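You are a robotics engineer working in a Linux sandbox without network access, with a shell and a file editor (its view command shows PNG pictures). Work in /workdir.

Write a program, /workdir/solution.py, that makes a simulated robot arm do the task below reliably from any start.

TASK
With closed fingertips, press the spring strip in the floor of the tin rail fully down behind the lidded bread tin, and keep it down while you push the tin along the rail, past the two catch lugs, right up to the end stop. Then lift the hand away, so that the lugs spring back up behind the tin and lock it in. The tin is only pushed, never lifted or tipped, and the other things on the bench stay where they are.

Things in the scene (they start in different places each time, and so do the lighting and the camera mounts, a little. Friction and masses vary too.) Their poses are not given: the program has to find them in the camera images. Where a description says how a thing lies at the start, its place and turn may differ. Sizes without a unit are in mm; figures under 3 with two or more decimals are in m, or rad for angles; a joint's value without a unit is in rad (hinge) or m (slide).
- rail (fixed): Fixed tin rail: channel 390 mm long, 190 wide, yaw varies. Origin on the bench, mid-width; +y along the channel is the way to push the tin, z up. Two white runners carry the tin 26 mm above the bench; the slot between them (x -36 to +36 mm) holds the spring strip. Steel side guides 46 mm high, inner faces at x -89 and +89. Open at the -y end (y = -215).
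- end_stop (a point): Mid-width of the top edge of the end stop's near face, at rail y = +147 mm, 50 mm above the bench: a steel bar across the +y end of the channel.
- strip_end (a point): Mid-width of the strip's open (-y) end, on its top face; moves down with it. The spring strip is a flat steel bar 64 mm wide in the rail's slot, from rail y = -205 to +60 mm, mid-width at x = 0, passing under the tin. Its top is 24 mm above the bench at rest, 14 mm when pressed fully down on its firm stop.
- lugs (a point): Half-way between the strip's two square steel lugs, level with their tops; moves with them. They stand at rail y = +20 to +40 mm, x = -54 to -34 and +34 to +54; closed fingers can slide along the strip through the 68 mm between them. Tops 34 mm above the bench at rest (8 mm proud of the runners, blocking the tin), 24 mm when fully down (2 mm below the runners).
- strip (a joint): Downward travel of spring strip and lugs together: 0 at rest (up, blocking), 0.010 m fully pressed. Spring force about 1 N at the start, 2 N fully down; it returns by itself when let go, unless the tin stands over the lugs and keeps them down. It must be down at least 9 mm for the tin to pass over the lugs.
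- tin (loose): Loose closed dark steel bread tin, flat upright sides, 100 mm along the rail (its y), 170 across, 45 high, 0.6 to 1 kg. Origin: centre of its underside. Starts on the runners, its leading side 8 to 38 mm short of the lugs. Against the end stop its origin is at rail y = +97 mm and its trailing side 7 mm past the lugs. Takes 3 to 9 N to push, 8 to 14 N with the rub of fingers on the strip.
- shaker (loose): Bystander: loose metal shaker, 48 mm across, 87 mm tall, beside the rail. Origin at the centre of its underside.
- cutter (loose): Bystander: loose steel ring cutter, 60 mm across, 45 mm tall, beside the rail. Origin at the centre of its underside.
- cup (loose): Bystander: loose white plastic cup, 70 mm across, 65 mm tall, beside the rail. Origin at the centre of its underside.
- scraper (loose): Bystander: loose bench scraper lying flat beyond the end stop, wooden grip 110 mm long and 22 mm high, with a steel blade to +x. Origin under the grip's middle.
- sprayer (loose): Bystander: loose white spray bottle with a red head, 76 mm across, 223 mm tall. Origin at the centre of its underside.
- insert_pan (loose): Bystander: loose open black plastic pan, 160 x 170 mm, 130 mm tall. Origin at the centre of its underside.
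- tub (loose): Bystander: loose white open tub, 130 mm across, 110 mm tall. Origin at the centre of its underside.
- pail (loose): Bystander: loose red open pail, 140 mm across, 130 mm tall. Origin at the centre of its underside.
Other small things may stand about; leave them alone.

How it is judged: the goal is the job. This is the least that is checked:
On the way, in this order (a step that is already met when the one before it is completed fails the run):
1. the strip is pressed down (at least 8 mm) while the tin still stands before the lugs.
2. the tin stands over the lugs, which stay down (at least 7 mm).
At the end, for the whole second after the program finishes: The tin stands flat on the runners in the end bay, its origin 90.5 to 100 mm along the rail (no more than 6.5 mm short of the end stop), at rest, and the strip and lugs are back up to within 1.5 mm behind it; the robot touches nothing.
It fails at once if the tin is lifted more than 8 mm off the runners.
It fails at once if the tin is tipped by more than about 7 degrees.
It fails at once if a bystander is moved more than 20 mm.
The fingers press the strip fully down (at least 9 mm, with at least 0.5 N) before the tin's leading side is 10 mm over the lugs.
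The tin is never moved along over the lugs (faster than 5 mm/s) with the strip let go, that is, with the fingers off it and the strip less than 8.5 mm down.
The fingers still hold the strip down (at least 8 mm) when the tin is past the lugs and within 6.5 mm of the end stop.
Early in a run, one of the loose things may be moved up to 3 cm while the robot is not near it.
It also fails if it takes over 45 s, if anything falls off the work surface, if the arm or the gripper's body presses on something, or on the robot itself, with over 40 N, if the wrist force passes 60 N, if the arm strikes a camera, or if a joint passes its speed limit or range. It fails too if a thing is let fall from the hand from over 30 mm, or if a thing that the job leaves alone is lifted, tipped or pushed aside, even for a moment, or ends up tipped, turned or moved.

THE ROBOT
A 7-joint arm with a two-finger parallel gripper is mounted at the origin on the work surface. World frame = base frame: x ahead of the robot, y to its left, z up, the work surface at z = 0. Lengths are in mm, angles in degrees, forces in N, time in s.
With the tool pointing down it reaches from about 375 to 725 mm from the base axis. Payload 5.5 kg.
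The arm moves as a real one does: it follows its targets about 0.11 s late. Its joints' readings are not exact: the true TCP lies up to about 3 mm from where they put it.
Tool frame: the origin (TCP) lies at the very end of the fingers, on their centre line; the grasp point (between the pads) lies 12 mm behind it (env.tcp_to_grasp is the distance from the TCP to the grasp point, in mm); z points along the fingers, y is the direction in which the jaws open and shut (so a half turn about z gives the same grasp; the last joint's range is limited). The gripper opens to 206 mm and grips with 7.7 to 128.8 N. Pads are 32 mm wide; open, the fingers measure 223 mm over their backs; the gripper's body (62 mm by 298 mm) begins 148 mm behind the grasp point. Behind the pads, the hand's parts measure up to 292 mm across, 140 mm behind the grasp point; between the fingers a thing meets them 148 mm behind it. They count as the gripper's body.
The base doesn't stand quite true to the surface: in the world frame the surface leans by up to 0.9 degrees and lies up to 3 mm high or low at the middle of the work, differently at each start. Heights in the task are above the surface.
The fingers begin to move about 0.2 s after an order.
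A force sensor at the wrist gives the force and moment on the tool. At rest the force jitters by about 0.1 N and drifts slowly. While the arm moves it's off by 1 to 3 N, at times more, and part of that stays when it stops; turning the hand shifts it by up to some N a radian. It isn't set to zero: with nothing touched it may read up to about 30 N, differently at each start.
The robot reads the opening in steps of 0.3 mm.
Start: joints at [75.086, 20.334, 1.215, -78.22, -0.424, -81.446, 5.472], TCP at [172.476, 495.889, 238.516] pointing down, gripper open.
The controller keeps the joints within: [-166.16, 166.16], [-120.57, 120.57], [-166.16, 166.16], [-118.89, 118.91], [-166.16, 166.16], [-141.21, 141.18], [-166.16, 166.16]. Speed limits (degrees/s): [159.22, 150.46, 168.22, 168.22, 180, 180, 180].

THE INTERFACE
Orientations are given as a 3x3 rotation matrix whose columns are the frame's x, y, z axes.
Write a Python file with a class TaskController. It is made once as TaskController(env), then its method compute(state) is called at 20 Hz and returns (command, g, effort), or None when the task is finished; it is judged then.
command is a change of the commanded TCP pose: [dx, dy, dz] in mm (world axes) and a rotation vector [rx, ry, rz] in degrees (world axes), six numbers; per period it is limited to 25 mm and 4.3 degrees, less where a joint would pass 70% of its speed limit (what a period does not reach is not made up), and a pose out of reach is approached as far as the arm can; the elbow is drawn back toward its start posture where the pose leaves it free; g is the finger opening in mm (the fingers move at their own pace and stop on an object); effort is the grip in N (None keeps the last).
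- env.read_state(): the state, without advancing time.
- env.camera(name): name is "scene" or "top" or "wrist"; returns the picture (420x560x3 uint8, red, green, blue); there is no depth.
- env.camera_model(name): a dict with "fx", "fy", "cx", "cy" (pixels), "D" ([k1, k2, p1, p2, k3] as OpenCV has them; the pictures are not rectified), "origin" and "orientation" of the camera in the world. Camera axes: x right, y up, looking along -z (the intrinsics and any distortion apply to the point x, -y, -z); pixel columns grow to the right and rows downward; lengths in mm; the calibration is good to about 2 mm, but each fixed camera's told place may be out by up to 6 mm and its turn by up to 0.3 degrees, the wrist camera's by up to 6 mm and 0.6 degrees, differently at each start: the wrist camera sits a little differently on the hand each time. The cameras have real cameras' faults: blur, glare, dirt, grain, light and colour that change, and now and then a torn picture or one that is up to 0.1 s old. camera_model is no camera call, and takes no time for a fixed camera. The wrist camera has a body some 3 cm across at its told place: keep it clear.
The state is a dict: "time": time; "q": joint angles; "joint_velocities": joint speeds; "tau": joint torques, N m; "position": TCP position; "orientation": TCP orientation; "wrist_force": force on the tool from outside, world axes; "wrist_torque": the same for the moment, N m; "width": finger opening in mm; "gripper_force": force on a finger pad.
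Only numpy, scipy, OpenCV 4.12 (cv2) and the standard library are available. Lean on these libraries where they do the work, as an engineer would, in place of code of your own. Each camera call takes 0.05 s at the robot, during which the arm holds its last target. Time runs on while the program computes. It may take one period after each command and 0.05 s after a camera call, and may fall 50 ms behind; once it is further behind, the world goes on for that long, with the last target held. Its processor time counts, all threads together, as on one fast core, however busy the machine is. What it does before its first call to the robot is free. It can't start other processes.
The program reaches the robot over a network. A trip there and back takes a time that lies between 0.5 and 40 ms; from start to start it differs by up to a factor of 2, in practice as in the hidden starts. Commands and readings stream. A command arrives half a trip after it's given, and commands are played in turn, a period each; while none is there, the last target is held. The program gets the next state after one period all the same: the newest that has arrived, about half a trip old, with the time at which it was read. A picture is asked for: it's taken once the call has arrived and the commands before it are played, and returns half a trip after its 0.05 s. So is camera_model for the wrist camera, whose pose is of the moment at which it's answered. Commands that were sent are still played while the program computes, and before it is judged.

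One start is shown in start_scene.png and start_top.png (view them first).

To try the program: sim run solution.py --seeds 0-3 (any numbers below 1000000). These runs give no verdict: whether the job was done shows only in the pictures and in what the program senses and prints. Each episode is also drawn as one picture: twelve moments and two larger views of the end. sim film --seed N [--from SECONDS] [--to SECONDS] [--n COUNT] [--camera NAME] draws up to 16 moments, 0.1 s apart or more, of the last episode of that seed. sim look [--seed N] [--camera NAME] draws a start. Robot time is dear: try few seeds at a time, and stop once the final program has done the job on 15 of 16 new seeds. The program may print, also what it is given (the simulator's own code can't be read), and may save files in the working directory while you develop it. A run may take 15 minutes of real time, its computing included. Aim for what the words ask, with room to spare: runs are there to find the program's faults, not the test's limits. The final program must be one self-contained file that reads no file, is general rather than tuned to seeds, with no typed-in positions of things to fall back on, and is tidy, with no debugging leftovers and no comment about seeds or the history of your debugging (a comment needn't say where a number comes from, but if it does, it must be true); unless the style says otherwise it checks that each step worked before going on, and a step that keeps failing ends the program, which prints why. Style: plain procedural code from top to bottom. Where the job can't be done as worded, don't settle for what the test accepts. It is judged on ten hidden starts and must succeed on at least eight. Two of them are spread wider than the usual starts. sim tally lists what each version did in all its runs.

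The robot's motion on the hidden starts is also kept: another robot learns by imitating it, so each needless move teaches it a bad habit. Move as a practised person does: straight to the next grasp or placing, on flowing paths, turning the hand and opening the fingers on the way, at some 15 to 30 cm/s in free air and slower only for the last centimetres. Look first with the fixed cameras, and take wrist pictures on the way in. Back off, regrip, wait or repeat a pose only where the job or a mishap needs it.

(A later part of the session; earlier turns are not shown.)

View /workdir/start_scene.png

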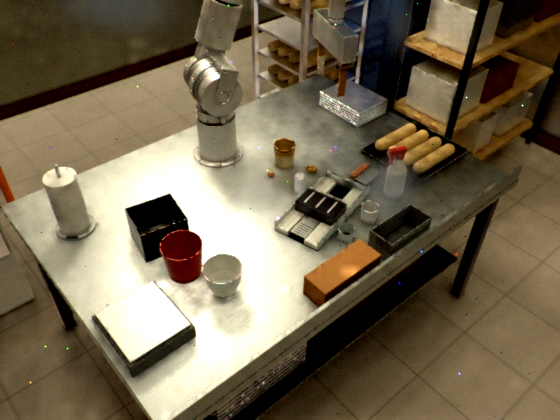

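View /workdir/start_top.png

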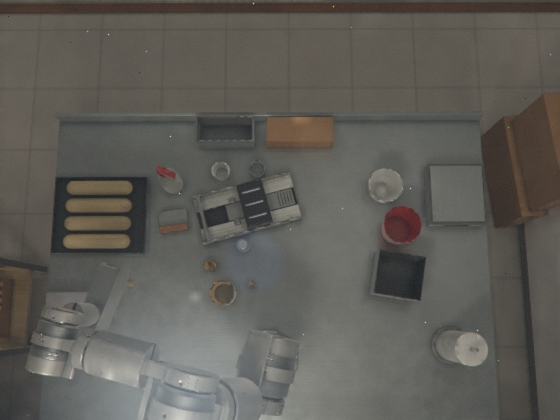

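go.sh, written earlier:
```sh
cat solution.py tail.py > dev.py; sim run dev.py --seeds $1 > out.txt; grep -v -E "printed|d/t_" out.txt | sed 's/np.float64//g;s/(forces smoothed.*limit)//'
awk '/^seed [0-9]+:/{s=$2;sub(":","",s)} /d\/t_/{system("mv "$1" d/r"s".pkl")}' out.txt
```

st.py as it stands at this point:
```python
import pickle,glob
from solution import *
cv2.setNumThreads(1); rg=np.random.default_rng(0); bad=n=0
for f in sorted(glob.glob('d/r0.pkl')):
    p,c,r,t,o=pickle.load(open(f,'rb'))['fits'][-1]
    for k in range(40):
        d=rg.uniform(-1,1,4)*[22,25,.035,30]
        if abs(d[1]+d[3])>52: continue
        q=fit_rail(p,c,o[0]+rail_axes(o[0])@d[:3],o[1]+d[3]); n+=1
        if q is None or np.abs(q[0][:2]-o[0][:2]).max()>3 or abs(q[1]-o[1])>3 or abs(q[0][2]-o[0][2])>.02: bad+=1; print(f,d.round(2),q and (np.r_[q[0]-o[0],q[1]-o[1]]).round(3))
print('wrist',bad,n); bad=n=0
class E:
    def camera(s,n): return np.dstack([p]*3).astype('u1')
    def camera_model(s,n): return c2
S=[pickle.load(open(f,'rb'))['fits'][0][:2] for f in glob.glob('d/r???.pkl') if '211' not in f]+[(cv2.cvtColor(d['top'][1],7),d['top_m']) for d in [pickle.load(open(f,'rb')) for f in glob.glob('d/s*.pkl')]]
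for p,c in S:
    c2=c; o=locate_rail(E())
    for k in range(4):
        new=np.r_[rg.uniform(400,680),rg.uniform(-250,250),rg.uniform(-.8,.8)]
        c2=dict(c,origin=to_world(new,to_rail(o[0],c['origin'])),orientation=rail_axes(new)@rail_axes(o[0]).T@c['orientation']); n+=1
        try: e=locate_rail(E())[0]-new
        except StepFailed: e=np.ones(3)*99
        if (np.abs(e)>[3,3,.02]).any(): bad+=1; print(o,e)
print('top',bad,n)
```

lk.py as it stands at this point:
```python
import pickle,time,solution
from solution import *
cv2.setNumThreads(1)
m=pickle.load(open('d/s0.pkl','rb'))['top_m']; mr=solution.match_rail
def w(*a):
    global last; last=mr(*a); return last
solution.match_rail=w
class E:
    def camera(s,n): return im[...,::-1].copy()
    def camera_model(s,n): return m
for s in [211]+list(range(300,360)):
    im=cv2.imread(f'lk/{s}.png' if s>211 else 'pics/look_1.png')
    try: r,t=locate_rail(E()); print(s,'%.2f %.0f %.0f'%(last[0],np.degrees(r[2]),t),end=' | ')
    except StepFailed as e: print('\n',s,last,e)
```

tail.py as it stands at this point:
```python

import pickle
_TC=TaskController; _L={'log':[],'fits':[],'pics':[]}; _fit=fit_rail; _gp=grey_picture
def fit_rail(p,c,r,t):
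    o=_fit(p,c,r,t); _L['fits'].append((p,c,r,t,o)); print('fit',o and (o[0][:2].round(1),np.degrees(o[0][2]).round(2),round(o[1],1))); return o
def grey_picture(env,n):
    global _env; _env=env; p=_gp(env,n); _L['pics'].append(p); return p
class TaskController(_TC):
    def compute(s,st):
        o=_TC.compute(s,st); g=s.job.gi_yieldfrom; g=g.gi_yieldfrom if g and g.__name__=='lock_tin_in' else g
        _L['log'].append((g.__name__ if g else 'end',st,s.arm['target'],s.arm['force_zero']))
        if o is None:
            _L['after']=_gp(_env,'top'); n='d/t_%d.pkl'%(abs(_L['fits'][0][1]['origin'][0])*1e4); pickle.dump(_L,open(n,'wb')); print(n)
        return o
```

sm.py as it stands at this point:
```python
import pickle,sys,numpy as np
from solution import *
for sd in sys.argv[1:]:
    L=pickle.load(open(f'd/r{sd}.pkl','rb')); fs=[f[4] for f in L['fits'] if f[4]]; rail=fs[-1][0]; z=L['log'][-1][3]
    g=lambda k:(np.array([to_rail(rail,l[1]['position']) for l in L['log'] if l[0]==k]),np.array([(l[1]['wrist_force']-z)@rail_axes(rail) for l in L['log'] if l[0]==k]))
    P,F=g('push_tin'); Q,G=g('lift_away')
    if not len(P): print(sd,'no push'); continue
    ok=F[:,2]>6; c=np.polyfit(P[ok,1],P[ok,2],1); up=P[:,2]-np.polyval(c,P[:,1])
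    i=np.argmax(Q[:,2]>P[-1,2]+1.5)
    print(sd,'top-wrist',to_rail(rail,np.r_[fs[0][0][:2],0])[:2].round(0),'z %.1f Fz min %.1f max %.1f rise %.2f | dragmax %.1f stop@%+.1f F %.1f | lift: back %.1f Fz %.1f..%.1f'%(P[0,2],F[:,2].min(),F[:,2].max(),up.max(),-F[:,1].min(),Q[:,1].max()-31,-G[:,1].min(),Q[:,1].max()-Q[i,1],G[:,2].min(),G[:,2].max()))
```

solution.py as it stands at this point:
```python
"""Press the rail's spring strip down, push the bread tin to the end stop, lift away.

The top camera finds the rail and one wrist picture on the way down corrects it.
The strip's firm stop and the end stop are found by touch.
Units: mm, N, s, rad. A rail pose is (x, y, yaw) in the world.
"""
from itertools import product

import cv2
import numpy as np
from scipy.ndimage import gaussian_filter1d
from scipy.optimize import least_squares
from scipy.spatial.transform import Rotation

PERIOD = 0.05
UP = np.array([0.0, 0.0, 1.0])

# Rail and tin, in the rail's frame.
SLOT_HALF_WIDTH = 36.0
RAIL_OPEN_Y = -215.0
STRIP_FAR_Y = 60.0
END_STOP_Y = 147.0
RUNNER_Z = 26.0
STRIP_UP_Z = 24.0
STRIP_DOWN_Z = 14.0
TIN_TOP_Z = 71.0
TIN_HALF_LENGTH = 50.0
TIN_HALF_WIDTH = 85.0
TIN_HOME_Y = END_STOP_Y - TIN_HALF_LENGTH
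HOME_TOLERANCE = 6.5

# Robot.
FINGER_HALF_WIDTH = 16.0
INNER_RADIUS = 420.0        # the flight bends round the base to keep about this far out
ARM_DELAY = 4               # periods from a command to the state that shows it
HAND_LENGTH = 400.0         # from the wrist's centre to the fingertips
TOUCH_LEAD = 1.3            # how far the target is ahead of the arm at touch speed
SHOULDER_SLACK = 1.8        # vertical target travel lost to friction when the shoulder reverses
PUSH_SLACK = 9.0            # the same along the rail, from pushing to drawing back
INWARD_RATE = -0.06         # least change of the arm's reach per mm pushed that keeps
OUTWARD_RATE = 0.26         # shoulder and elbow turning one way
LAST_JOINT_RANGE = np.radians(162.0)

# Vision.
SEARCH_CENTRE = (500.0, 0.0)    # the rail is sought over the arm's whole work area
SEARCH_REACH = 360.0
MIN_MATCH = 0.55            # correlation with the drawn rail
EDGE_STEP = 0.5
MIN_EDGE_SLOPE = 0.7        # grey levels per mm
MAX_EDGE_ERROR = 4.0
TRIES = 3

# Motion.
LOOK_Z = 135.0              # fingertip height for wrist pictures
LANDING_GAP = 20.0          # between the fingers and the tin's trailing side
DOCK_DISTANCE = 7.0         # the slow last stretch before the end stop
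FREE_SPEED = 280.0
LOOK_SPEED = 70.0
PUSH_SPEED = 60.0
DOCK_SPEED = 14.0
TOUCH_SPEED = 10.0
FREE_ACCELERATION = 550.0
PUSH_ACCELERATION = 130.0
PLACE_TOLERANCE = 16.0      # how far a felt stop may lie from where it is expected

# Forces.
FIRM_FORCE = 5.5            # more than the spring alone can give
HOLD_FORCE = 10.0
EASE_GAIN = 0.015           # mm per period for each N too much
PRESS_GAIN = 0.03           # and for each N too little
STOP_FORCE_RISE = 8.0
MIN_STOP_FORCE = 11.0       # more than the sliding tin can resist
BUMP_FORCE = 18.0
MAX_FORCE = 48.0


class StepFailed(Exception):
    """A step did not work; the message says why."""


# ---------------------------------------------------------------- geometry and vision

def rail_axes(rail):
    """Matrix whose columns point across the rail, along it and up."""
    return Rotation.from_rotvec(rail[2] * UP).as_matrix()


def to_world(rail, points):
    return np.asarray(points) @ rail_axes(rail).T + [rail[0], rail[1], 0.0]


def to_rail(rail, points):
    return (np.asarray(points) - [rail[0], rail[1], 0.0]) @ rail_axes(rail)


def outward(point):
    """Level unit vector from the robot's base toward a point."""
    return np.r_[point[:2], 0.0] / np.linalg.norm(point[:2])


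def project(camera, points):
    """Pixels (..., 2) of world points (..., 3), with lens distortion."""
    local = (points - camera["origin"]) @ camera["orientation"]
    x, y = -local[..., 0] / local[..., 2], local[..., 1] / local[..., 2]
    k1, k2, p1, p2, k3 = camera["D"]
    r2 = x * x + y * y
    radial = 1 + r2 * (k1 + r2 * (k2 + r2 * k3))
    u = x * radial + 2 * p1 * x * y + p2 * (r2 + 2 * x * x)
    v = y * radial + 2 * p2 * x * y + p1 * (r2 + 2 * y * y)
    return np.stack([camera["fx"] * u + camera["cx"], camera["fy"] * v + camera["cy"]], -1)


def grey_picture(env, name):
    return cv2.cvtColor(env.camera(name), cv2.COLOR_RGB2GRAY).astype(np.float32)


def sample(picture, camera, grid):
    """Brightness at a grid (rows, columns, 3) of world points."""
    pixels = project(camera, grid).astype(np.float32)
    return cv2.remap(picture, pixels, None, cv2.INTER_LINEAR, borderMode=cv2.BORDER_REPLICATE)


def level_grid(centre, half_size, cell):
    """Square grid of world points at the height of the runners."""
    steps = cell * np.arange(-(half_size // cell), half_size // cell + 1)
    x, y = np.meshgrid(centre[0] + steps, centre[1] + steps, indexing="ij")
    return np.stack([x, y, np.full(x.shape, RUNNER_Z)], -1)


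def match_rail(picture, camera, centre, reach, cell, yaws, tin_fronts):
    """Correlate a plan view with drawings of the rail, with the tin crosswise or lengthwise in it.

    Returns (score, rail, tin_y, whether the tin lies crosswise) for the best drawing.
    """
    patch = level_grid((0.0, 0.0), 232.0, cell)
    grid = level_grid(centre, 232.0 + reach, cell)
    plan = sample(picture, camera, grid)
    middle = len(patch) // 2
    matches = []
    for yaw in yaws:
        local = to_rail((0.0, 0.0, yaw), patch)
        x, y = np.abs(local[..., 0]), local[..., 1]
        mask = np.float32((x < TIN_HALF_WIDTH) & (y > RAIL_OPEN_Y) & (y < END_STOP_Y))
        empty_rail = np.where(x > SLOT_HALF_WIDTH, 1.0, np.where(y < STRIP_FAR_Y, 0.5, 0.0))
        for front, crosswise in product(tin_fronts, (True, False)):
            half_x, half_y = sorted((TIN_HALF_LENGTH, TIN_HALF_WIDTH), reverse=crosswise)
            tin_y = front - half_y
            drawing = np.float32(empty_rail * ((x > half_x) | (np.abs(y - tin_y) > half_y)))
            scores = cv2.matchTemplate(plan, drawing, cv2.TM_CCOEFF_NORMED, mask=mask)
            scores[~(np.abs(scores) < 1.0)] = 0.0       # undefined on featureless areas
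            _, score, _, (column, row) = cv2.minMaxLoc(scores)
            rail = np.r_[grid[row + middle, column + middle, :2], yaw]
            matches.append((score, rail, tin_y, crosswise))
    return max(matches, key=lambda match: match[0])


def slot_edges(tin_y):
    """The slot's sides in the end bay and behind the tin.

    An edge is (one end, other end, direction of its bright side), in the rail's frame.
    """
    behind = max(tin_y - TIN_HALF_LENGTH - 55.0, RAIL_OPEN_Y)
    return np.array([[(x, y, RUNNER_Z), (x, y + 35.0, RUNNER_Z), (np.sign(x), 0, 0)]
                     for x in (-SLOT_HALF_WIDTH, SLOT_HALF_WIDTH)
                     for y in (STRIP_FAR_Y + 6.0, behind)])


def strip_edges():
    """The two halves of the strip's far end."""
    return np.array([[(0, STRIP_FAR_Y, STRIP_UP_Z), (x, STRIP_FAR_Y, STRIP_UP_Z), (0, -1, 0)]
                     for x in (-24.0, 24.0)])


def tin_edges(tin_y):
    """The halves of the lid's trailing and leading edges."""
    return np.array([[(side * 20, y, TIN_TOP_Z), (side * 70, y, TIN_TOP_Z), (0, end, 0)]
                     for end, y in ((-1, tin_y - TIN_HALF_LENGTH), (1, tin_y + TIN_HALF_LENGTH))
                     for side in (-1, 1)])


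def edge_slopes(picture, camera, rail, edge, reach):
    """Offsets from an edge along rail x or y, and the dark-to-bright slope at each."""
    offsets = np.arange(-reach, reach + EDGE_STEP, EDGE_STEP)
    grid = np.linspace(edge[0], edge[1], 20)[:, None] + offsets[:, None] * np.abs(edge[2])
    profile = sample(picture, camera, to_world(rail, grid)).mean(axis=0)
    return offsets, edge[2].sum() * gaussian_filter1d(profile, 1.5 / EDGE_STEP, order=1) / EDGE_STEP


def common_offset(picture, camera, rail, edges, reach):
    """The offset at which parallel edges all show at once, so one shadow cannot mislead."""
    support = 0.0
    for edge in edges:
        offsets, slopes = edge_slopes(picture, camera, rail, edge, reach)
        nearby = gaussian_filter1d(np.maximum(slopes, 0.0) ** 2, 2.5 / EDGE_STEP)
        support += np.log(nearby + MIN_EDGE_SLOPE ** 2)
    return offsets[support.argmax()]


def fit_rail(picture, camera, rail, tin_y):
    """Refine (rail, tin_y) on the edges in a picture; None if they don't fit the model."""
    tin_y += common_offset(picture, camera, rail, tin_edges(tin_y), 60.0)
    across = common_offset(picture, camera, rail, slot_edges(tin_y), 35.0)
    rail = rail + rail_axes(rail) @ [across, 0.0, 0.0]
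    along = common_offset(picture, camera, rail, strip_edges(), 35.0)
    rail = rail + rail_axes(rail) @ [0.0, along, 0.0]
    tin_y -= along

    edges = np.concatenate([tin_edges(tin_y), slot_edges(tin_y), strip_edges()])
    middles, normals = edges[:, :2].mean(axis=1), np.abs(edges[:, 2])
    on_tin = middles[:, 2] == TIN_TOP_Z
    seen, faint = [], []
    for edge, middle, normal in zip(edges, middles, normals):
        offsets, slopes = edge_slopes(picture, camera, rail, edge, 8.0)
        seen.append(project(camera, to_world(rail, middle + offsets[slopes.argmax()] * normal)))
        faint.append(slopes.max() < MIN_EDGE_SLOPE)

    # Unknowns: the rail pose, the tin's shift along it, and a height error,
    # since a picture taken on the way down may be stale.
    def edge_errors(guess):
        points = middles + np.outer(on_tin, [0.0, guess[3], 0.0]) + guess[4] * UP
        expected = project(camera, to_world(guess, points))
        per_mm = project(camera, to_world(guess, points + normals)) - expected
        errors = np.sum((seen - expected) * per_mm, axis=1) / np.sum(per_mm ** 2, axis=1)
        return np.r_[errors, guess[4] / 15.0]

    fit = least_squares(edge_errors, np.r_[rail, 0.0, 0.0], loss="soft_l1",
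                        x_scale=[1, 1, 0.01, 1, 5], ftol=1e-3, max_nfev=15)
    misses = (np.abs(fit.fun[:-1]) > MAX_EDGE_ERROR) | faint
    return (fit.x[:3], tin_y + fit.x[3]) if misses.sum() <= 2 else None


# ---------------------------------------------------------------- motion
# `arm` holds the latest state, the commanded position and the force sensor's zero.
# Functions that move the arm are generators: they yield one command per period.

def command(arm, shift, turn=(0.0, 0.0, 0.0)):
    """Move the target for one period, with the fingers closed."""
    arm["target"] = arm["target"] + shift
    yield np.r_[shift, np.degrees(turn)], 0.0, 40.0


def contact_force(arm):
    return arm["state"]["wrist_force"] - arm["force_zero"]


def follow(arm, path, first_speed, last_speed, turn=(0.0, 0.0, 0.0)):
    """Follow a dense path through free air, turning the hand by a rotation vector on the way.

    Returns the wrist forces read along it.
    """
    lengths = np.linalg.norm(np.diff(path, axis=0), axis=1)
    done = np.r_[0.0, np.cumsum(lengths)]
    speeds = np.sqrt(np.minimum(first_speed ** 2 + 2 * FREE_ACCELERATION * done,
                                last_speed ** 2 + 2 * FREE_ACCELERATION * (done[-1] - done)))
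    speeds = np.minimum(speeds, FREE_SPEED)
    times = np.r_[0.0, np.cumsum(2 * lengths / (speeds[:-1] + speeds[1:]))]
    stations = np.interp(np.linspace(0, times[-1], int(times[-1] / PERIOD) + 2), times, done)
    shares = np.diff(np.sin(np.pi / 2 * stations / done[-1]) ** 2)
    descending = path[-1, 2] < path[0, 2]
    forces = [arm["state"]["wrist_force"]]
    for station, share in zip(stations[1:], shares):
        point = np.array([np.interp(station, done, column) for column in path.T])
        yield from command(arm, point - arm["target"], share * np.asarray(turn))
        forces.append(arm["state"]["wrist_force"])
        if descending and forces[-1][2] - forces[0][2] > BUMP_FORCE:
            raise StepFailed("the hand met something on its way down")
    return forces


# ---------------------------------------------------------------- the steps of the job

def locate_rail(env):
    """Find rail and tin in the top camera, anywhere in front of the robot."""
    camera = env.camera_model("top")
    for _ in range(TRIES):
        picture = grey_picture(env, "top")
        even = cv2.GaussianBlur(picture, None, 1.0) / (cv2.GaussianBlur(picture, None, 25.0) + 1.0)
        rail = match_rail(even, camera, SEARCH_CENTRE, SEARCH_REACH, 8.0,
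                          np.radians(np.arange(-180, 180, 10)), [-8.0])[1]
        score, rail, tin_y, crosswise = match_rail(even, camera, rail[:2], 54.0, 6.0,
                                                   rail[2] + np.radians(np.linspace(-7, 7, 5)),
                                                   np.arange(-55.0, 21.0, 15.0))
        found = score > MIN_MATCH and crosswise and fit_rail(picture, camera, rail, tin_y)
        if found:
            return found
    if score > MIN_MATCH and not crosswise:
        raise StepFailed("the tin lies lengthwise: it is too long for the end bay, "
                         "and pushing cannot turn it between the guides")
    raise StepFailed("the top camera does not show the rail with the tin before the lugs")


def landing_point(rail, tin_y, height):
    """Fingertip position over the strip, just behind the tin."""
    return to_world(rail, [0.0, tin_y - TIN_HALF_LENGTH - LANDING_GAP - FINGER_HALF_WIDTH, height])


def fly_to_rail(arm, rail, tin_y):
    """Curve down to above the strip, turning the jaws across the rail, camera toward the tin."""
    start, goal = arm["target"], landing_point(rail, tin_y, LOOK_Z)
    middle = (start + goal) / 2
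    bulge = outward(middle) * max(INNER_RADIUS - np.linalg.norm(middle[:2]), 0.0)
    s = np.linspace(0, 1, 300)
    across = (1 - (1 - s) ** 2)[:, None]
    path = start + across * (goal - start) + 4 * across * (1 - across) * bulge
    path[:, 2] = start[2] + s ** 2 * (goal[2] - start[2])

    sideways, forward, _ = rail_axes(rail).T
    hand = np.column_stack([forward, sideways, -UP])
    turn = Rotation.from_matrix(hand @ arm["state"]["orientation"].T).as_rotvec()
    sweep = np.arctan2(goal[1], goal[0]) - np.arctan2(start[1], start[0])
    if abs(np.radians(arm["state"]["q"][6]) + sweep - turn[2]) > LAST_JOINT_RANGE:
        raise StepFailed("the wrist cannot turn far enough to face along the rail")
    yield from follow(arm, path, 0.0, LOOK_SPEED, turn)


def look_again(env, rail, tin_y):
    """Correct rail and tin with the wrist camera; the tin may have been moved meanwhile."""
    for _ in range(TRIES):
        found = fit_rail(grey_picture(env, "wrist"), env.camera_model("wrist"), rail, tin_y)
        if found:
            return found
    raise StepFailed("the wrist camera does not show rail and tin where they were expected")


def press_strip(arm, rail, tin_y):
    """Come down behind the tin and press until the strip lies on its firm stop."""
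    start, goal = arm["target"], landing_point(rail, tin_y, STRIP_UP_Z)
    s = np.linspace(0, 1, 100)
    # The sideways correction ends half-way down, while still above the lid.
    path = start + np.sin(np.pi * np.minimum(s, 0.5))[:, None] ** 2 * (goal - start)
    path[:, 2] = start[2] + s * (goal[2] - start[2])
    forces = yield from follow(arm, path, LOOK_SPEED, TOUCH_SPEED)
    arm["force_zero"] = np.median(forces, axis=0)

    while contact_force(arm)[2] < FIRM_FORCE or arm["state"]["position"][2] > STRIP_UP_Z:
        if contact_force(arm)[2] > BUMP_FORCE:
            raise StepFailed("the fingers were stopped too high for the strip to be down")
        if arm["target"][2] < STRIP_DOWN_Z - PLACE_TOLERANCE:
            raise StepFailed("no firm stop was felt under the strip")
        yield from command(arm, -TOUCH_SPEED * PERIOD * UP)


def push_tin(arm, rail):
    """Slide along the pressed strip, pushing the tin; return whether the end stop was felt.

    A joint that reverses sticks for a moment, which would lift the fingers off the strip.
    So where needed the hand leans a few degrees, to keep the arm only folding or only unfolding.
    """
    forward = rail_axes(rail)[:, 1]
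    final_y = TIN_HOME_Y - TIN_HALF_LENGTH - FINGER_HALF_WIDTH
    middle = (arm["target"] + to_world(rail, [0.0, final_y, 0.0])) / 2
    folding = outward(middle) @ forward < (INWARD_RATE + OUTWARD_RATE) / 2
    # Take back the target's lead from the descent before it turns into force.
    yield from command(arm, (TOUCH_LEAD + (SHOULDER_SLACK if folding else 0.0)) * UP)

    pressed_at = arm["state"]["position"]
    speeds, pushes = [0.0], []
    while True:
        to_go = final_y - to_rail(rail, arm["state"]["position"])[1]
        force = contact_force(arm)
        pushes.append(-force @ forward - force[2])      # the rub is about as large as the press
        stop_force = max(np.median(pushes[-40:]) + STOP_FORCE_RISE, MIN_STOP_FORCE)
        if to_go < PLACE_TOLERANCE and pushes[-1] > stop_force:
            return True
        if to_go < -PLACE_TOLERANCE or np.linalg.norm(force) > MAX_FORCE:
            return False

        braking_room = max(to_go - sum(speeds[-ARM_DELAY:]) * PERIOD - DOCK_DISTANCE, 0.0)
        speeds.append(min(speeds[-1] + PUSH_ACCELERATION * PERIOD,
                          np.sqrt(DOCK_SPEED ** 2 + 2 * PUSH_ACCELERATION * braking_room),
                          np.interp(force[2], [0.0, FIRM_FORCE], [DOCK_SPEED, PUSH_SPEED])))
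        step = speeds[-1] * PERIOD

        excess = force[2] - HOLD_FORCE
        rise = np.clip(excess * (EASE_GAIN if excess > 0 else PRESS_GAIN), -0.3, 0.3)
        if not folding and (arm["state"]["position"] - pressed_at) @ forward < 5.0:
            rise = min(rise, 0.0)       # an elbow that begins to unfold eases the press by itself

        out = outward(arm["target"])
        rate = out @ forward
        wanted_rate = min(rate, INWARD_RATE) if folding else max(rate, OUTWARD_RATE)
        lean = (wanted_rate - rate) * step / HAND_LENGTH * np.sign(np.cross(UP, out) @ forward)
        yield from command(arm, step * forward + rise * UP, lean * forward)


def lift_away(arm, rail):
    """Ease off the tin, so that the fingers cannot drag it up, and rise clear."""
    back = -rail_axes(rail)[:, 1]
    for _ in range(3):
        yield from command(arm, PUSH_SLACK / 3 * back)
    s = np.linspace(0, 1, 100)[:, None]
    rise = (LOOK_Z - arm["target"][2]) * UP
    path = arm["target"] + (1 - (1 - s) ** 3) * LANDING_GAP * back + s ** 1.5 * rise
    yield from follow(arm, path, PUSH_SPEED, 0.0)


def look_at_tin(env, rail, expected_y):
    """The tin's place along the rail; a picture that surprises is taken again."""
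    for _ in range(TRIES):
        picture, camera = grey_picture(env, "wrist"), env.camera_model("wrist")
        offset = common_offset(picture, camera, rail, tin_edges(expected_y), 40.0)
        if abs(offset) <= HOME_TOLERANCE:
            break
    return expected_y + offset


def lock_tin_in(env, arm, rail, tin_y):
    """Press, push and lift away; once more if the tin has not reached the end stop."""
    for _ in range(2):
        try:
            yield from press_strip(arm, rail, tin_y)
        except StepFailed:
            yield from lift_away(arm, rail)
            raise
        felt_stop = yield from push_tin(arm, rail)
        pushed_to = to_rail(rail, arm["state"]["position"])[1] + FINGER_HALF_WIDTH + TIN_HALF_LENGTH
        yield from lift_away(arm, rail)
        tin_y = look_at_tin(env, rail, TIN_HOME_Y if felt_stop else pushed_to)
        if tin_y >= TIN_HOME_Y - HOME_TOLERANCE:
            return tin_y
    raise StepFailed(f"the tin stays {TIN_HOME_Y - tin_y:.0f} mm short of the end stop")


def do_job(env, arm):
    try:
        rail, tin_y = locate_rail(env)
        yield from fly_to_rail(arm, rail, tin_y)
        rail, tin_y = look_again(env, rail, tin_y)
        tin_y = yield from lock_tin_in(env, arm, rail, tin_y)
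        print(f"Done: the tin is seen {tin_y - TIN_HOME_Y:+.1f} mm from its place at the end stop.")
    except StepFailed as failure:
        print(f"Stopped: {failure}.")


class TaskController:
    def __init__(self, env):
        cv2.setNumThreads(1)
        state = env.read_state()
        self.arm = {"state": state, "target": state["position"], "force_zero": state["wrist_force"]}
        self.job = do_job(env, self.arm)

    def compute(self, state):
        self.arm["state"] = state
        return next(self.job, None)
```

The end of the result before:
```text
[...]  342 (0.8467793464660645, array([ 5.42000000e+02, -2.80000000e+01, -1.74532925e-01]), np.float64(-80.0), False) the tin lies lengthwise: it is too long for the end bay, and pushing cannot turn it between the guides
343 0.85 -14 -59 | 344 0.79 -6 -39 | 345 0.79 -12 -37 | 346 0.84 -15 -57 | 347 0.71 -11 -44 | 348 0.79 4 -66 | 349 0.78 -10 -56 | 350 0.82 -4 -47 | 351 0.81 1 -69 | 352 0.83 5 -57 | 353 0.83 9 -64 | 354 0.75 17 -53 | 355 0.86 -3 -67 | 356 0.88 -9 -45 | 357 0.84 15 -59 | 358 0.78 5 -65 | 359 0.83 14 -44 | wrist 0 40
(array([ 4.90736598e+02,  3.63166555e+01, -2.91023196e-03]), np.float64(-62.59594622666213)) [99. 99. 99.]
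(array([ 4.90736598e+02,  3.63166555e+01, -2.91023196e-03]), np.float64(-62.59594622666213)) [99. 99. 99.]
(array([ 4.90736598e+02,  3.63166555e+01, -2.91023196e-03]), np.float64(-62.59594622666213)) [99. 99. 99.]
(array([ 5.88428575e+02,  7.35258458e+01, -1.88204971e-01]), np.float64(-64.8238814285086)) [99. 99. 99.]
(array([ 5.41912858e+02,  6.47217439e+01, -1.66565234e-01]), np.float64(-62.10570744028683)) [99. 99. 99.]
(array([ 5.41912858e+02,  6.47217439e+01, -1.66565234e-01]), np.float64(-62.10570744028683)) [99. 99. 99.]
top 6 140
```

```bash
cd /workdir; cat > t2.py <<'E'
import pickle
from solution import *
cv2.setNumThreads(1); rg=np.random.default_rng(1)
for s in (105,205,204):
    p,c,_,_,o=pickle.load(open(f'd/r{s}.pkl','rb'))['fits'][0]
    even = cv2.GaussianBlur(p, None, 1.0) / (cv2.GaussianBlur(p, None, 25.0) + 1.0)
    R=sorted([match_rail(even,c,(550,0),400.,8.,[y],[-8.]) for y in np.radians(np.arange(-180,180,5))],key=lambda m:-m[0])
    for m in R[:7]: print(s,round(m[0],2),m[1].round(2),m[3])
E
python3 t2.py
```

```text
105 0.76 [486.  24.   0.] True
105 0.67 [198.   224.     0.44] True
105 0.66 [198.   224.     0.35] True
105 0.66 [190.   224.     0.52] True
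105 0.64 [206.   224.     0.26] True
105 0.64 [486.   -88.    -3.14] True
105 0.64 [182.   216.     0.61] True
205 0.77 [ 5.9e+02  7.2e+01 -1.7e-01] True
205 0.73 [ 9.10e+02  3.04e+02 -9.00e-02] False
205 0.72 [902. 296.   0.] False
205 0.71 [ 5.82e+02  7.20e+01 -2.60e-01] True
205 0.7 [918.   400.    -3.14] False
205 0.69 [ 9.18e+02 -4.00e+02  9.00e-02] False
205 0.69 [918.   400.     3.05] False
204 0.73 [ 5.42e+02  6.40e+01 -1.70e-01] True
204 0.67 [ 766.   -104.      1.48] True
204 0.66 [ 926. -400.    0.] False
204 0.66 [ 766.  -112.     1.4] True
204 0.66 [766.   -96.     1.57] True
204 0.65 [ 9.26e+02 -4.00e+02 -9.00e-02] False
204 0.65 [ 9.26e+02 -4.00e+02  9.00e-02] False
```

```bash
cd /workdir; cat > t3.py <<'E'
import pickle,glob
from solution import *
from multiprocessing import Pool
cv2.setNumThreads(1)
m=pickle.load(open('d/s0.pkl','rb'))['top_m']
S=[pickle.load(open(f,'rb'))['fits'][0][:2] for f in glob.glob('d/r???.pkl')]+[(cv2.imread(f,0).astype('f4'),m) for f in sorted(glob.glob('lk/*'))[35:]]
def job(a):
    p,c=a; res=[]
    even = cv2.GaussianBlur(p, None, 1.0) / (cv2.GaussianBlur(p, None, 25.0) + 1.0)
    _,r0,_,cw=match_rail(even,c,(520,0),160.,8.,np.radians(np.arange(-20,21,5)),[-8.])
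    patch=level_grid((0,0),232.,8.); grid=level_grid((550,0),640.,8.); pl=np.log(sample(cv2.GaussianBlur(p,None,1.),c,grid)+10)
    for lo,hi in ((.01,12),(1,3),(1,4.5),(1.5,3),(1.5,4.5)):
        f=lambda im:cv2.GaussianBlur(im,None,lo)-cv2.GaussianBlur(im,None,hi)
        plan=f(pl); good=bad=0
        for yaw in r0[2]+np.radians(np.arange(-175,180,10)):
            l=to_rail((0,0,yaw),patch); x,y=abs(l[...,0]),l[...,1]; mask=(x<85)&(y>-215)&(y<147)
            for k in (True,False):
                hx,hy=sorted((50,85),reverse=k)
                d=np.where(mask,np.where(x>36,1,np.where(y<60,.6,0))*((x>hx)|(abs(y+8+hy)>hy)),.6).astype('f4')
                sc=cv2.matchTemplate(plan,f(d),cv2.TM_CCOEFF_NORMED,mask=mask.astype('f4')); sc[~(abs(sc)<1)]=0
                _,v,_,(j,i)=cv2.minMaxLoc(sc)
                if np.linalg.norm(grid[i+29,j+29,:2]-r0[:2])<50 and abs(yaw-r0[2])<.5: good=max(good,v)
                else: bad=max(bad,v)
        res.append(good-bad)
    return res
R=np.array(Pool(4).map(job,S)); print(np.sort(R,0)[:5].round(2),R.mean(0).round(2))
E
python3 t3.py
```

```text
[[-0.02  0.   -0.03  0.   -0.04]
 [ 0.    0.01  0.    0.04 -0.01]
 [ 0.01  0.01  0.03  0.04  0.01]
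 [ 0.02  0.01  0.03  0.05  0.02]
 [ 0.04  0.04  0.05  0.06  0.05]] [0.12 0.12 0.14 0.14 0.14]
```

```bash
cd /workdir; cat edh.py > ed.py; cat >> ed.py <<'E'
rep('for the best drawing.','for each drawing, best first.')
rep('''    return max(matches, key=lambda match: match[0])
''','''    return sorted(matches, key=lambda match: -match[0])


def rail_candidates(picture, camera):
    """Search coarsely, then match the likeliest places finely until one is beyond doubt."""
    even = cv2.GaussianBlur(picture, None, 1.0) / (cv2.GaussianBlur(picture, None, 25.0) + 1.0)
    places = [match[1] for match in match_rail(even, camera, SEARCH_CENTRE, SEARCH_REACH, 8.0,
                                               np.radians(np.arange(-180, 180, 10)), [-8.0])]
    candidates = []
    while places and len(candidates) < MAX_CANDIDATES:
        rail = places[0]
        yaws = rail[2] + np.radians(np.linspace(-7, 7, 5))
        candidates.append(match_rail(even, camera, rail[:2], 54.0, 6.0, yaws, range(-55, 21, 15))[0])
        if candidates[-1][0] > SURE_MATCH:
            break
        places = [place for place in places if np.any(np.abs(place - rail) > [50.0, 50.0, 0.4])]
    return sorted(candidates, key=lambda match: -match[0])
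''')
between('        even = cv2.Gauss','    raise StepFailed("the top camera does not','''        for score, rail, tin_y, crosswise in rail_candidates(picture, camera):
            if score > SURE_MATCH and not crosswise:
                raise StepFailed("the tin lies lengthwise: it is too long for the end bay, "
                                 "and pushing cannot turn it between the guides")
            found = score > MIN_MATCH and crosswise and fit_rail(picture, camera, rail, tin_y)
            if found:
                return found
''')
rep('EDGE_STEP = 0.5','SURE_MATCH = 0.78\nMAX_CANDIDATES = 6\nEDGE_STEP = 0.5')
open('solution.py','w').write(s)
E
python3 ed.py; python3 lk.py; sed -i 's/range(4)/range(8)/' st.py; python3 st.py
```

```text

 211 [(0.8296204209327698, array([452., -42.,   0.]), -95.0, False), (0.8281149864196777, array([ 4.52000000e+02, -5.40000000e+01,  6.10865238e-02]), -80.0, False), (0.8239597678184509, array([ 4.52000000e+02, -4.20000000e+01,  6.10865238e-02]), -95.0, False), (0.823258638381958, array([452., -54.,   0.]), -80.0, False), (0.8167532682418823, array([ 4.52000000e+02, -3.00000000e+01,  6.10865238e-02]), -110.0, False), (0.8166080713272095, array([452., -30.,   0.]), -110.0, False), (0.807472288608551, array([452., -18.,   0.]), -125.0, False), (0.8054765462875366, array([458., -72.,   0.]), -65.0, False), (0.8014359474182129, array([ 4.58000000e+02, -7.20000000e+01,  6.10865238e-02]), -65.0, False), (0.7979415655136108, array([ 4.52000000e+02, -1.80000000e+01,  6.10865238e-02]), -125.0, False), (0.7793400287628174, array([452.,   0.,   0.]), -140.0, False), (0.7750261425971985, array([4.52000000e+02, 0.00000000e+00, 6.10865238e-02]), -140.0, False), (0.7475376129150391, array([ 4.58000000e+02, -4.20000000e+01, -6.10865238e-02]), -95.0, False), (0.7456715703010559, array([ 4.58000000e+02, -6.00000000e+01, -6.10865238e-02]), -80.0, False), (0.7435852289199829, array([ 4.58000000e+02, -3.00000000e+01, -6.10865238e-02]), -110.0,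 False), (0.7392790913581848, array([ 4.58000000e+02, -7.20000000e+01, -6.10865238e-02]), -65.0, False), (0.7329132556915283, array([ 4.58000000e+02, -1.80000000e+01, -6.10865238e-02]), -125.0, False), (0.7295801043510437, array([ 4.52000000e+02, -5.40000000e+01,  1.22173048e-01]), -80.0, False), (0.7234671115875244, array([ 4.52000000e+02, -4.80000000e+01,  1.22173048e-01]), -95.0, False), (0.7146346569061279, array([ 4.52000000e+02, -6.60000000e+01,  1.22173048e-01]), -65.0, False), (0.7146123051643372, array([ 4.58000000e+02, -6.00000000e+00, -6.10865238e-02]), -140.0, False), (0.7044402360916138, array([ 4.52000000e+02, -3.00000000e+01,  1.22173048e-01]), -110.0, False), (0.6896824240684509, array([ 4.52000000e+02, -1.80000000e+01,  1.22173048e-01]), -125.0, False), (0.6754111051559448, array([4.46000000e+02, 0.00000000e+00, 1.22173048e-01]), -140.0, False), (0.6392094492912292, array([ 4.58000000e+02, -6.00000000e+01, -1.22173048e-01]), -80.0, False), (0.6388939619064331, array([ 4.58000000e+02, -7.20000000e+01, -1.22173048e-01]), -65.0, False), (0.6337736248970032, array([ 4.58000000e+02, -4.80000000e+01, -1.22173048e-01]), -95.0, False), (0.6326198577880859, array([ 4.58000000e+02, -3.00000000e+01, -1.22173048e-01]), -110.0, False), (0.6243461966514587, array([ 4.58000000e+02, -1.80000000e+01, -1.22173048e-01]), -125.0, False), (0.6217765808105469, array([ 4.58000000e+02, -5.40000000e+01,  6.10865238e-02]), -105.0, True), (0.6216433644294739, array([ 4.58000000e+02, -5.40000000e+01,  6.10865238e-02]), -90.0, True), (0.6164515614509583, array([ 4.58000000e+02, -5.40000000e+01,  6.10865238e-02]), -75.0, True), (0.6101881265640259, array([ 4.64000000e+02,  0.00000000e+00, -1.22173048e-01]), -140.0, False), (0.6094620227813721, array([ 4.58000000e+02, -5.40000000e+01,  6.10865238e-02]), -60.0, True), (0.6075921058654785, array([452., -48.,   0.]), -90.0, True), (0.6036565899848938, array([452., -48.,   0.]), -105.0, True), (0.5945291519165039, array([452., -54.,   0.]),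 -75.0, True), (0.5911903977394104, array([ 4.46000000e+02, -5.40000000e+01, -6.10865238e-02]), -105.0, True), (0.5872741937637329, array([452., -54.,   0.]), -60.0, True), (0.5870412588119507, array([ 4.58000000e+02, -6.00000000e+01,  6.10865238e-02]), -45.0, True), (0.5826421976089478, array([ 4.64000000e+02, -5.40000000e+01,  1.22173048e-01]), -105.0, True), (0.5774778127670288, array([ 4.46000000e+02, -5.40000000e+01, -6.10865238e-02]), -90.0, True), (0.5742533802986145, array([ 4.64000000e+02, -5.40000000e+01,  1.22173048e-01]), -90.0, True), (0.5704620480537415, array([ 4.46000000e+02, -5.40000000e+01, -1.22173048e-01]), -105.0, True), (0.5695449709892273, array([ 4.64000000e+02, -5.40000000e+01,  1.22173048e-01]), -75.0, True), (0.5663672685623169, array([ 4.46000000e+02, -6.00000000e+01, -6.10865238e-02]), -75.0, True), (0.5609243512153625, array([ 4.64000000e+02, -6.00000000e+01,  1.22173048e-01]), -60.0, True), (0.5597858428955078, array([452., -60.,   0.]), -45.0, True), (0.5577394366264343, array([ 4.40000000e+02, -5.40000000e+01, -1.22173048e-01]), -90.0, True), (0.555118203163147, array([ 4.58000000e+02, -7.20000000e+01,  6.10865238e-02]), -30.0, True), (0.5434908270835876, array([ 4.40000000e+02, -5.40000000e+01, -1.22173048e-01]), -75.0, True), (0.5400301814079285, array([ 4.64000000e+02, -6.60000000e+01,  1.22173048e-01]), -45.0, True), (0.5397285223007202, array([ 4.46000000e+02, -6.60000000e+01, -6.10865238e-02]), -60.0, True), (0.5328305959701538, array([458., -78.,   0.]), -30.0, True), (0.5234037637710571, array([ 4.40000000e+02, -7.20000000e+01, -1.22173048e-01]), -60.0, True), (0.5200911164283752, array([ 4.64000000e+02, -7.80000000e+01,  1.22173048e-01]), -30.0, True), (0.5188409686088562, array([ 4.46000000e+02, -6.60000000e+01, -6.10865238e-02]), -45.0, True), (0.49532046914100647, array([ 4.40000000e+02, -8.40000000e+01, -1.22173048e-01]), -45.0, True), (0.4872426390647888, array([ 4.46000000e+02, -7.80000000e+01, -6.10865238e-02]), -30.0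, True), (0.4688303768634796, array([ 4.40000000e+02, -1.02000000e+02, -1.22173048e-01]), -30.0, True)] the tin lies lengthwise: it is too long for the end bay, and pushing cannot turn it between the guides
wrist 0 40
(array([ 5.88428575e+02,  7.35258458e+01, -1.88204971e-01]), np.float64(-64.8238814285086)) [99. 99. 99.]
(array([ 5.88428575e+02,  7.35258458e+01, -1.88204971e-01]), np.float64(-64.8238814285086)) [99. 99. 99.]
(array([ 5.88428575e+02,  7.35258458e+01, -1.88204971e-01]), np.float64(-64.8238814285086)) [99. 99. 99.]
top 3 280
Traceback (most recent call last):
  File "/workdir/lk.py", line 13, in <module>
    try: r,t=locate_rail(E()); print(s,'%.2f %.0f %.0f'%(last[0],np.degrees(r[2]),t),end=' | ')
                                       ~~~~~~~~~~~~~~~~^~~~~~~~~~~~~~~~~~~~~~~~~~~~~
TypeError: must be real number, not tuple
```

```bash
cd /workdir; cat edh.py > ed.py; cat >> ed.py <<'E'
rep('''        if candidates[-1][0] > SURE_MATCH:
''','''        score, _, _, crosswise = candidates[-1]
        if crosswise and score > SURE_MATCH:
''')
rep('''    return sorted(candidates, key=lambda match: -match[0])''','''    candidates.sort(key=lambda match: -match[0])
    least = max(MIN_MATCH, candidates[0][0] - MATCH_SPREAD)
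    return [match for match in candidates if match[0] > least]''')
between('        for score, rail, tin_y, crosswise in','    raise StepFailed("the top camera does not','''        candidates = rail_candidates(picture, camera)
        for _, rail, tin_y, crosswise in candidates:
            found = crosswise and fit_rail(picture, camera, rail, tin_y)
            if found:
                return found
    if candidates and not any(crosswise for *_, crosswise in candidates):
        raise StepFailed("the tin lies lengthwise: it is too long for the end bay, "
                         "and pushing cannot turn it between the guides")
''')
rep('MAX_CANDIDATES = 6','MATCH_SPREAD = 0.08         # candidates further below the best are dropped\nMAX_CANDIDATES = 6')
open('solution.py','w').write(s)
E
python3 ed.py
sed -i 's/solution.match_rail/solution.rail_candidates/g; s/last\[0\],np/last[0][0],np/; s/s,last,e/s,[(round(m[0],2),m[3]) for m in last],e/' lk.py; python3 lk.py; python3 st.py
```

```text

 211 [(0.83, False)] the tin lies lengthwise: it is too long for the end bay, and pushing cannot turn it between the guides
300 0.86 -8 -43 | 301 0.78 15 -41 | 302 0.88 3 -60 | 303 0.81 -8 -65 | 304 0.84 5 -45 | 305 0.84 -0 -51 | 306 0.83 13 -43 | 307 0.87 15 -65 | 308 0.80 -0 -67 | 309 0.88 4 -51 | 310 0.89 6 -61 | 311 0.83 6 -43 | 312 0.87 -18 -62 | 313 0.85 -3 -58 | 314 0.86 3 -61 | 315 0.84 8 -47 | 316 0.79 -0 -46 | 317 0.84 10 -59 | 318 0.84 -13 -52 | 319 0.86 -8 -58 | 320 0.78 3 -61 | 321 0.82 6 -42 | 322 0.86 -8 -64 | 323 0.84 8 -47 | 324 0.81 -5 -43 | 325 0.84 5 -65 | 326 0.77 16 -46 | 327 0.79 -12 -65 | 328 0.87 5 -50 | 329 0.85 17 -47 | 330 0.81 -13 -50 | 331 0.81 -5 -54 | 332 0.82 5 -59 | 333 0.83 9 -49 | 334 0.86 -7 -58 | 335 0.88 -4 -58 | 336 0.82 -14 -53 | 337 0.85 14 -49 | 338 0.74 1 -64 | 339 0.80 11 -50 | 340 0.82 4 -52 | 341 0.88 13 -59 | 
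 342 [(0.85, False)] the tin lies lengthwise: it is too long for the end bay, and pushing cannot turn it between the guides
343 0.85 -14 -59 | 344 0.79 -6 -39 | 345 0.79 -12 -37 | 346 0.84 -15 -57 | 347 0.71 -11 -44 | 348 0.79 4 -66 | 349 0.78 -10 -56 | 350 0.82 -4 -47 | 351 0.81 1 -69 | 352 0.83 5 -57 | 353 0.83 9 -64 | 354 0.75 17 -53 | 355 0.86 -3 -67 | 356 0.88 -9 -45 | 357 0.84 15 -59 | 358 0.78 5 -65 | 359 0.83 14 -44 | wrist 0 40
top 0 280
```

```bash
cd /workdir; sed -i "s/abs(_L\['fits'\]\[0\]\[1\]\['origin'\]\[0\])/abs(_env.camera_model('top')['origin'][0])/" tail.py
sed -i "s/; rail=fs\[-1\]\[0\]; z=/\n    if not fs: continue\n    rail=fs[-1][0]; z=/" sm.py
bash go.sh 400-415 | grep -v "fit (" | paste - - - ; python3 sm.py $(seq 400 415); sim run solution.py --seeds 358; python3 - <<'E'
import pickle,cv2,numpy as np
from scipy.spatial.transform import Rotation
Ls=[pickle.load(open(f'd/r{s}.pkl','rb')) for s in range(400,416)]
print([round(float(L['fits'][-1][4][1]-L['fits'][0][4][1]),1) for L in Ls if L['fits']])
print([round(float(np.degrees(np.arccos(-L['log'][-1][1]['orientation'][2,2]))),1) for L in Ls])
T=[L['pics'][-1][:280,160:380] for L in Ls]
cv2.imwrite('a.png',np.vstack([np.hstack(T[:8]),np.hstack(T[8:])]).astype('u1'))
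E
```

View /workdir/a.png

```text
seed 400: ran (11.7 s, 0.34 s of it while the program computed)	  peaks : {'wrist_N': 24.88, 'joint_speed': 0.28}	    Done: the tin is seen -0.5 mm from its place at the end stop.
seed 401: ran (12.11 s, 0.35 s of it while the program computed)	  peaks : {'wrist_N': 30.56, 'joint_speed': 0.31}	    Done: the tin is seen +1.0 mm from its place at the end stop.
seed 402: ran (12.16 s, 0.35 s of it while the program computed)	  peaks : {'wrist_N': 27.74, 'joint_speed': 0.26}	    Done: the tin is seen -1.0 mm from its place at the end stop.
seed 403: ran (11.64 s, 0.33 s of it while the program computed)	  peaks : {'wrist_N': 25.83, 'joint_speed': 0.34}	    Done: the tin is seen -0.5 mm from its place at the end stop.
seed 404: ran (12.02 s, 0.37 s of it while the program computed)	  peaks : {'wrist_N': 23.78, 'joint_speed': 0.29}	    Done: the tin is seen -1.5 mm from its place at the end stop.
seed 405: ran (12.42 s, 0.37 s of it while the program computed)	  peaks : {'wrist_N': 26.31, 'joint_speed': 0.33}	    Done: the tin is seen +1.0 mm from its place at the end stop.
seed 406: ran (12.24 s, 0.33 s of it while the program computed)	  peaks : {'wrist_N': 31.96, 'joint_speed': 0.28}	    Done: the tin is seen +0.0 mm from its place at the end stop.
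seed 407: ran (12.77 s, 0.92 s of it while the program computed)	  peaks : {'wrist_N': 25.89, 'joint_speed': 0.28}	    Done: the tin is seen +0.0 mm from its place at the end stop.
seed 408: ran (13.67 s, 1.01 s of it while the program computed)	  peaks : {'wrist_N': 33.85, 'joint_speed': 0.24}	    Done: the tin is seen +6.0 mm from its place at the end stop.
seed 409: ran (13.22 s, 0.36 s of it while the program computed)	  peaks : {'wrist_N': 26.89, 'joint_speed': 0.32}	    Done: the tin is seen +0.5 mm from its place at the end stop.
seed 410: ran (12.06 s, 0.35 s of it while the program computed)	  peaks : {'wrist_N': 26.66, 'joint_speed': 0.28}	    Done: the tin is seen -1.0 mm from its place at the end stop.
seed 411: ran (12.86 s, 0.35 s of it while the program computed)	  peaks : {'wrist_N': 29.27, 'joint_speed': 0.31}	    Done: the tin is seen +2.0 mm from its place at the end stop.
seed 412: ran (11.71 s, 0.35 s of it while the program computed)	  peaks : {'wrist_N': 38.06, 'joint_speed': 0.24}	    Done: the tin is seen -1.5 mm from its place at the end stop.
seed 413: ran (11.82 s, 0.36 s of it while the program computed)	  peaks : {'wrist_N': 30.34, 'joint_speed': 0.24}	    Done: the tin is seen +0.5 mm from its place at the end stop.
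seed 414: ran (12.22 s, 0.36 s of it while the program computed)	  peaks : {'wrist_N': 32.73, 'joint_speed': 0.28}	    Done: the tin is seen +2.5 mm from its place at the end stop.
seed 415: ran (11.68 s, 0.38 s of it while the program computed)	  peaks : {'wrist_N': 25.42, 'joint_speed': 0.29}	    Done: the tin is seen +0.0 mm from its place at the end stop.
16 run		
400 top-wrist [5. 6.] z 16.5 Fz min 5.9 max 17.5 rise 0.27 | dragmax 19.6 stop@+2.9 F 21.5 | lift: back 5.5 Fz -2.6..11.8
401 top-wrist [0. 0.] z 12.0 Fz min 9.4 max 25.5 rise 0.17 | dragmax 19.5 stop@-3.2 F 31.2 | lift: back 4.6 Fz -3.1..14.8
402 top-wrist [-8.  8.] z 17.0 Fz min 6.0 max 27.8 rise 0.34 | dragmax 13.5 stop@+1.6 F 22.8 | lift: back 6.1 Fz -1.9..11.8
403 top-wrist [-6. -6.] z 13.4 Fz min 5.6 max 20.5 rise 0.26 | dragmax 14.2 stop@-2.5 F 26.5 | lift: back 6.5 Fz -1.3..10.9
404 top-wrist [-13.   4.] z 12.5 Fz min 7.2 max 23.8 rise 0.23 | dragmax 18.7 stop@-3.1 F 24.1 | lift: back 6.6 Fz -2.1..10.0
405 top-wrist [-6. -7.] z 13.1 Fz min 7.6 max 25.1 rise 0.18 | dragmax 18.9 stop@+2.8 F 28.0 | lift: back 7.4 Fz -0.9..15.5
406 top-wrist [-10.  -1.] z 14.4 Fz min 7.6 max 31.6 rise 0.26 | dragmax 15.1 stop@-0.5 F 22.9 | lift: back 4.3 Fz -3.2..29.0
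407 top-wrist [ 7. -5.] z 13.6 Fz min 8.3 max 26.1 rise 0.21 | dragmax 14.7 stop@-3.5 F 21.1 | lift: back 4.6 Fz -1.8..16.7
408 top-wrist [5. 3.] z 10.5 Fz min 8.8 max 30.5 rise 0.20 | dragmax 23.8 stop@+8.8 F 22.0 | lift: back 3.8 Fz -2.5..17.8
409 top-wrist [-11.   8.] z 13.0 Fz min 8.6 max 27.2 rise 0.21 | dragmax 18.2 stop@+6.8 F 30.6 | lift: back 6.6 Fz -2.4..11.4
410 top-wrist [-2. 17.] z 14.5 Fz min 6.6 max 26.2 rise 0.23 | dragmax 18.5 stop@+3.1 F 23.8 | lift: back 5.7 Fz -2.6..10.3
411 top-wrist [-5. 18.] z 13.6 Fz min 8.0 max 27.7 rise 0.24 | dragmax 15.3 stop@+6.9 F 24.0 | lift: back 3.4 Fz -2.4..28.4
412 top-wrist [-3.  5.] z 11.5 Fz min 9.5 max 32.1 rise 0.24 | dragmax 24.8 stop@-4.1 F 27.4 | lift: back 3.1 Fz -2.6..20.6
413 top-wrist [10.  5.] z 15.0 Fz min 4.9 max 24.0 rise 0.35 | dragmax 19.0 stop@+1.0 F 29.6 | lift: back 3.9 Fz -2.8..12.2
414 top-wrist [7. 2.] z 15.6 Fz min 8.4 max 27.9 rise 0.20 | dragmax 12.5 stop@+3.4 F 20.8 | lift: back 4.3 Fz -1.8..30.6
415 top-wrist [ 6. -4.] z 14.0 Fz min 5.0 max 26.0 rise 0.28 | dragmax 14.4 stop@-2.7 F 22.1 | lift: back 6.1 Fz -1.5..15.4
seed 358: ran (12.49 s, 0.33 s of it while the program computed)
  peaks (forces smoothed over 0.04 s; joint_speed as a share of its limit): {'wrist_N': 25.21, 'joint_speed': 0.3}
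  printed:
    Done: the tin is seen -0.5 mm from its place at the end stop.
seed 358 drawn, picture: /workdir/pics/film_68_358.png
1 run
[-0.4, -0.7, -0.8, -0.6, -1.2, -0.3, -1.7, -0.5, 1.4, -1.2, 0.7, -1.0, -0.6, 0.4, -0.1, -2.1]
[4.0, 0.1, 2.1, 0.5, 0.7, 0.1, 0.1, 0.1, 3.7, 0.1, 0.9, 0.1, 0.9, 3.3, 0.1, 0.1]
```

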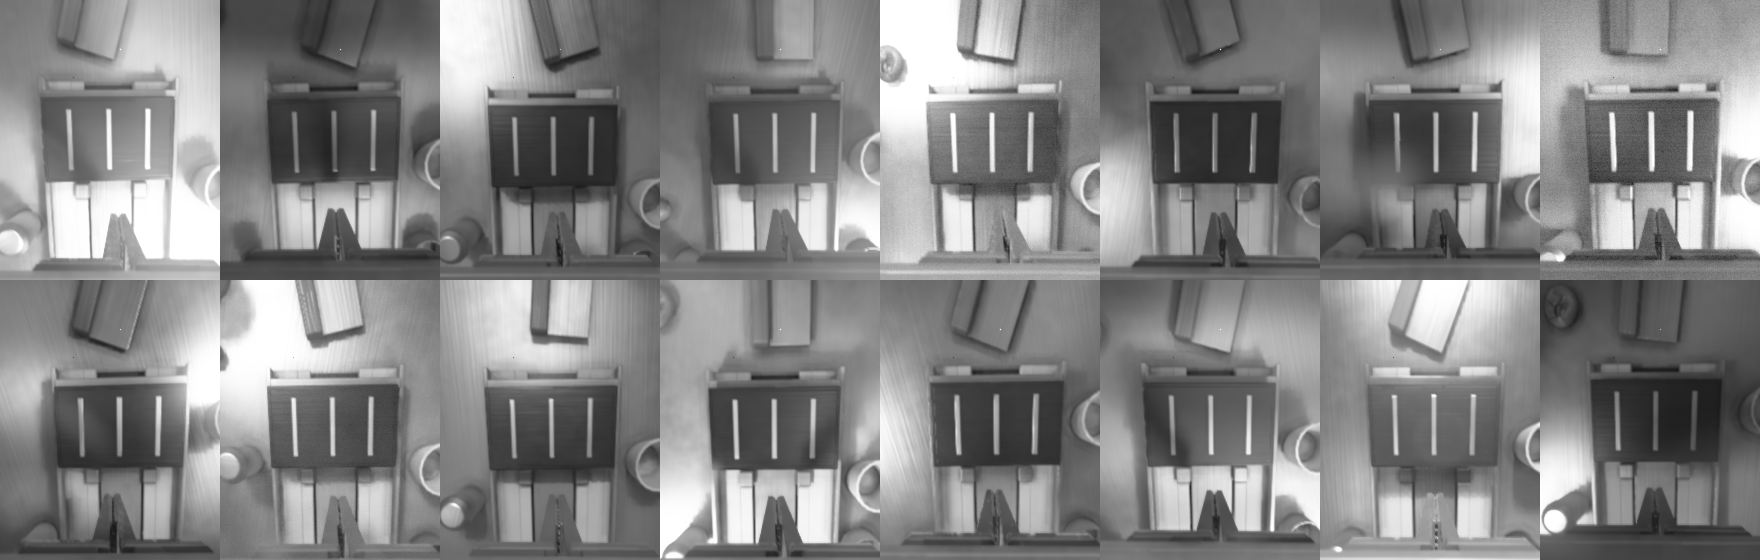

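```bash
cd /workdir; mkdir -p devtools; mv grab.py v.py per.py ex.py tail.py go.sh show.py off.py j.py ed.py edh.py sm.py mont.py st.py lk.py t2.py t3.py dev.py idx out.txt a.png d lk devtools/; grep -n -i -E "seed|pickle|open\(" solution.py; for c in $(grep -oE "^[A-Z_]+ =" solution.py | tr -d ' ='); do [ $(grep -cw $c solution.py) -lt 2 ] && echo unused $c; done; wc -l solution.py; sim tally
```

```text
462 solution.py
version 1, grab.py: 14 runs, on seeds 0-11; peak wrist force 0 N, highest fall 0 mm, largest shift of a thing to be left alone 0 mm
version 2, ex.py: 1 runs, on seeds 0; peak wrist force 27 N, highest fall 0 mm, largest shift of a thing to be left alone 0 mm
version 3, dev.py: 1 runs, on seeds 1; peak wrist force 37 N, highest fall 5 mm, largest shift of a thing to be left alone 0 mm
version 4, dev.py: 4 runs, on seeds 0-3; peak wrist force 37 N, highest fall 0 mm, largest shift of a thing to be left alone 0 mm
version 5, dev.py: 3 runs, on seeds 0,2,5; peak wrist force 28 N, highest fall 0 mm, largest shift of a thing to be left alone 0 mm
version 6, dev.py: 12 runs, on seeds 2,4-5,10,100-107; peak wrist force 34 N, highest fall 0 mm, largest shift of a thing to be left alone 0 mm
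version 7, dev.py: 8 runs, on seeds 200-207; peak wrist force 38 N, highest fall 0 mm, largest shift of a thing to be left alone 0 mm
version 8, dev.py: 8 runs, on seeds 208-215; peak wrist force 35 N, highest fall 0 mm, largest shift of a thing to be left alone 0 mm
version 9, dev.py: 16 runs, on seeds 400-415; peak wrist force 38 N, highest fall 0 mm, largest shift of a thing to be left alone 0 mm
version 10, solution.py as it stands: 1 runs, on seeds 358; peak wrist force 25 N, highest fall 0 mm, largest shift of a thing to be left alone 0 mm
```

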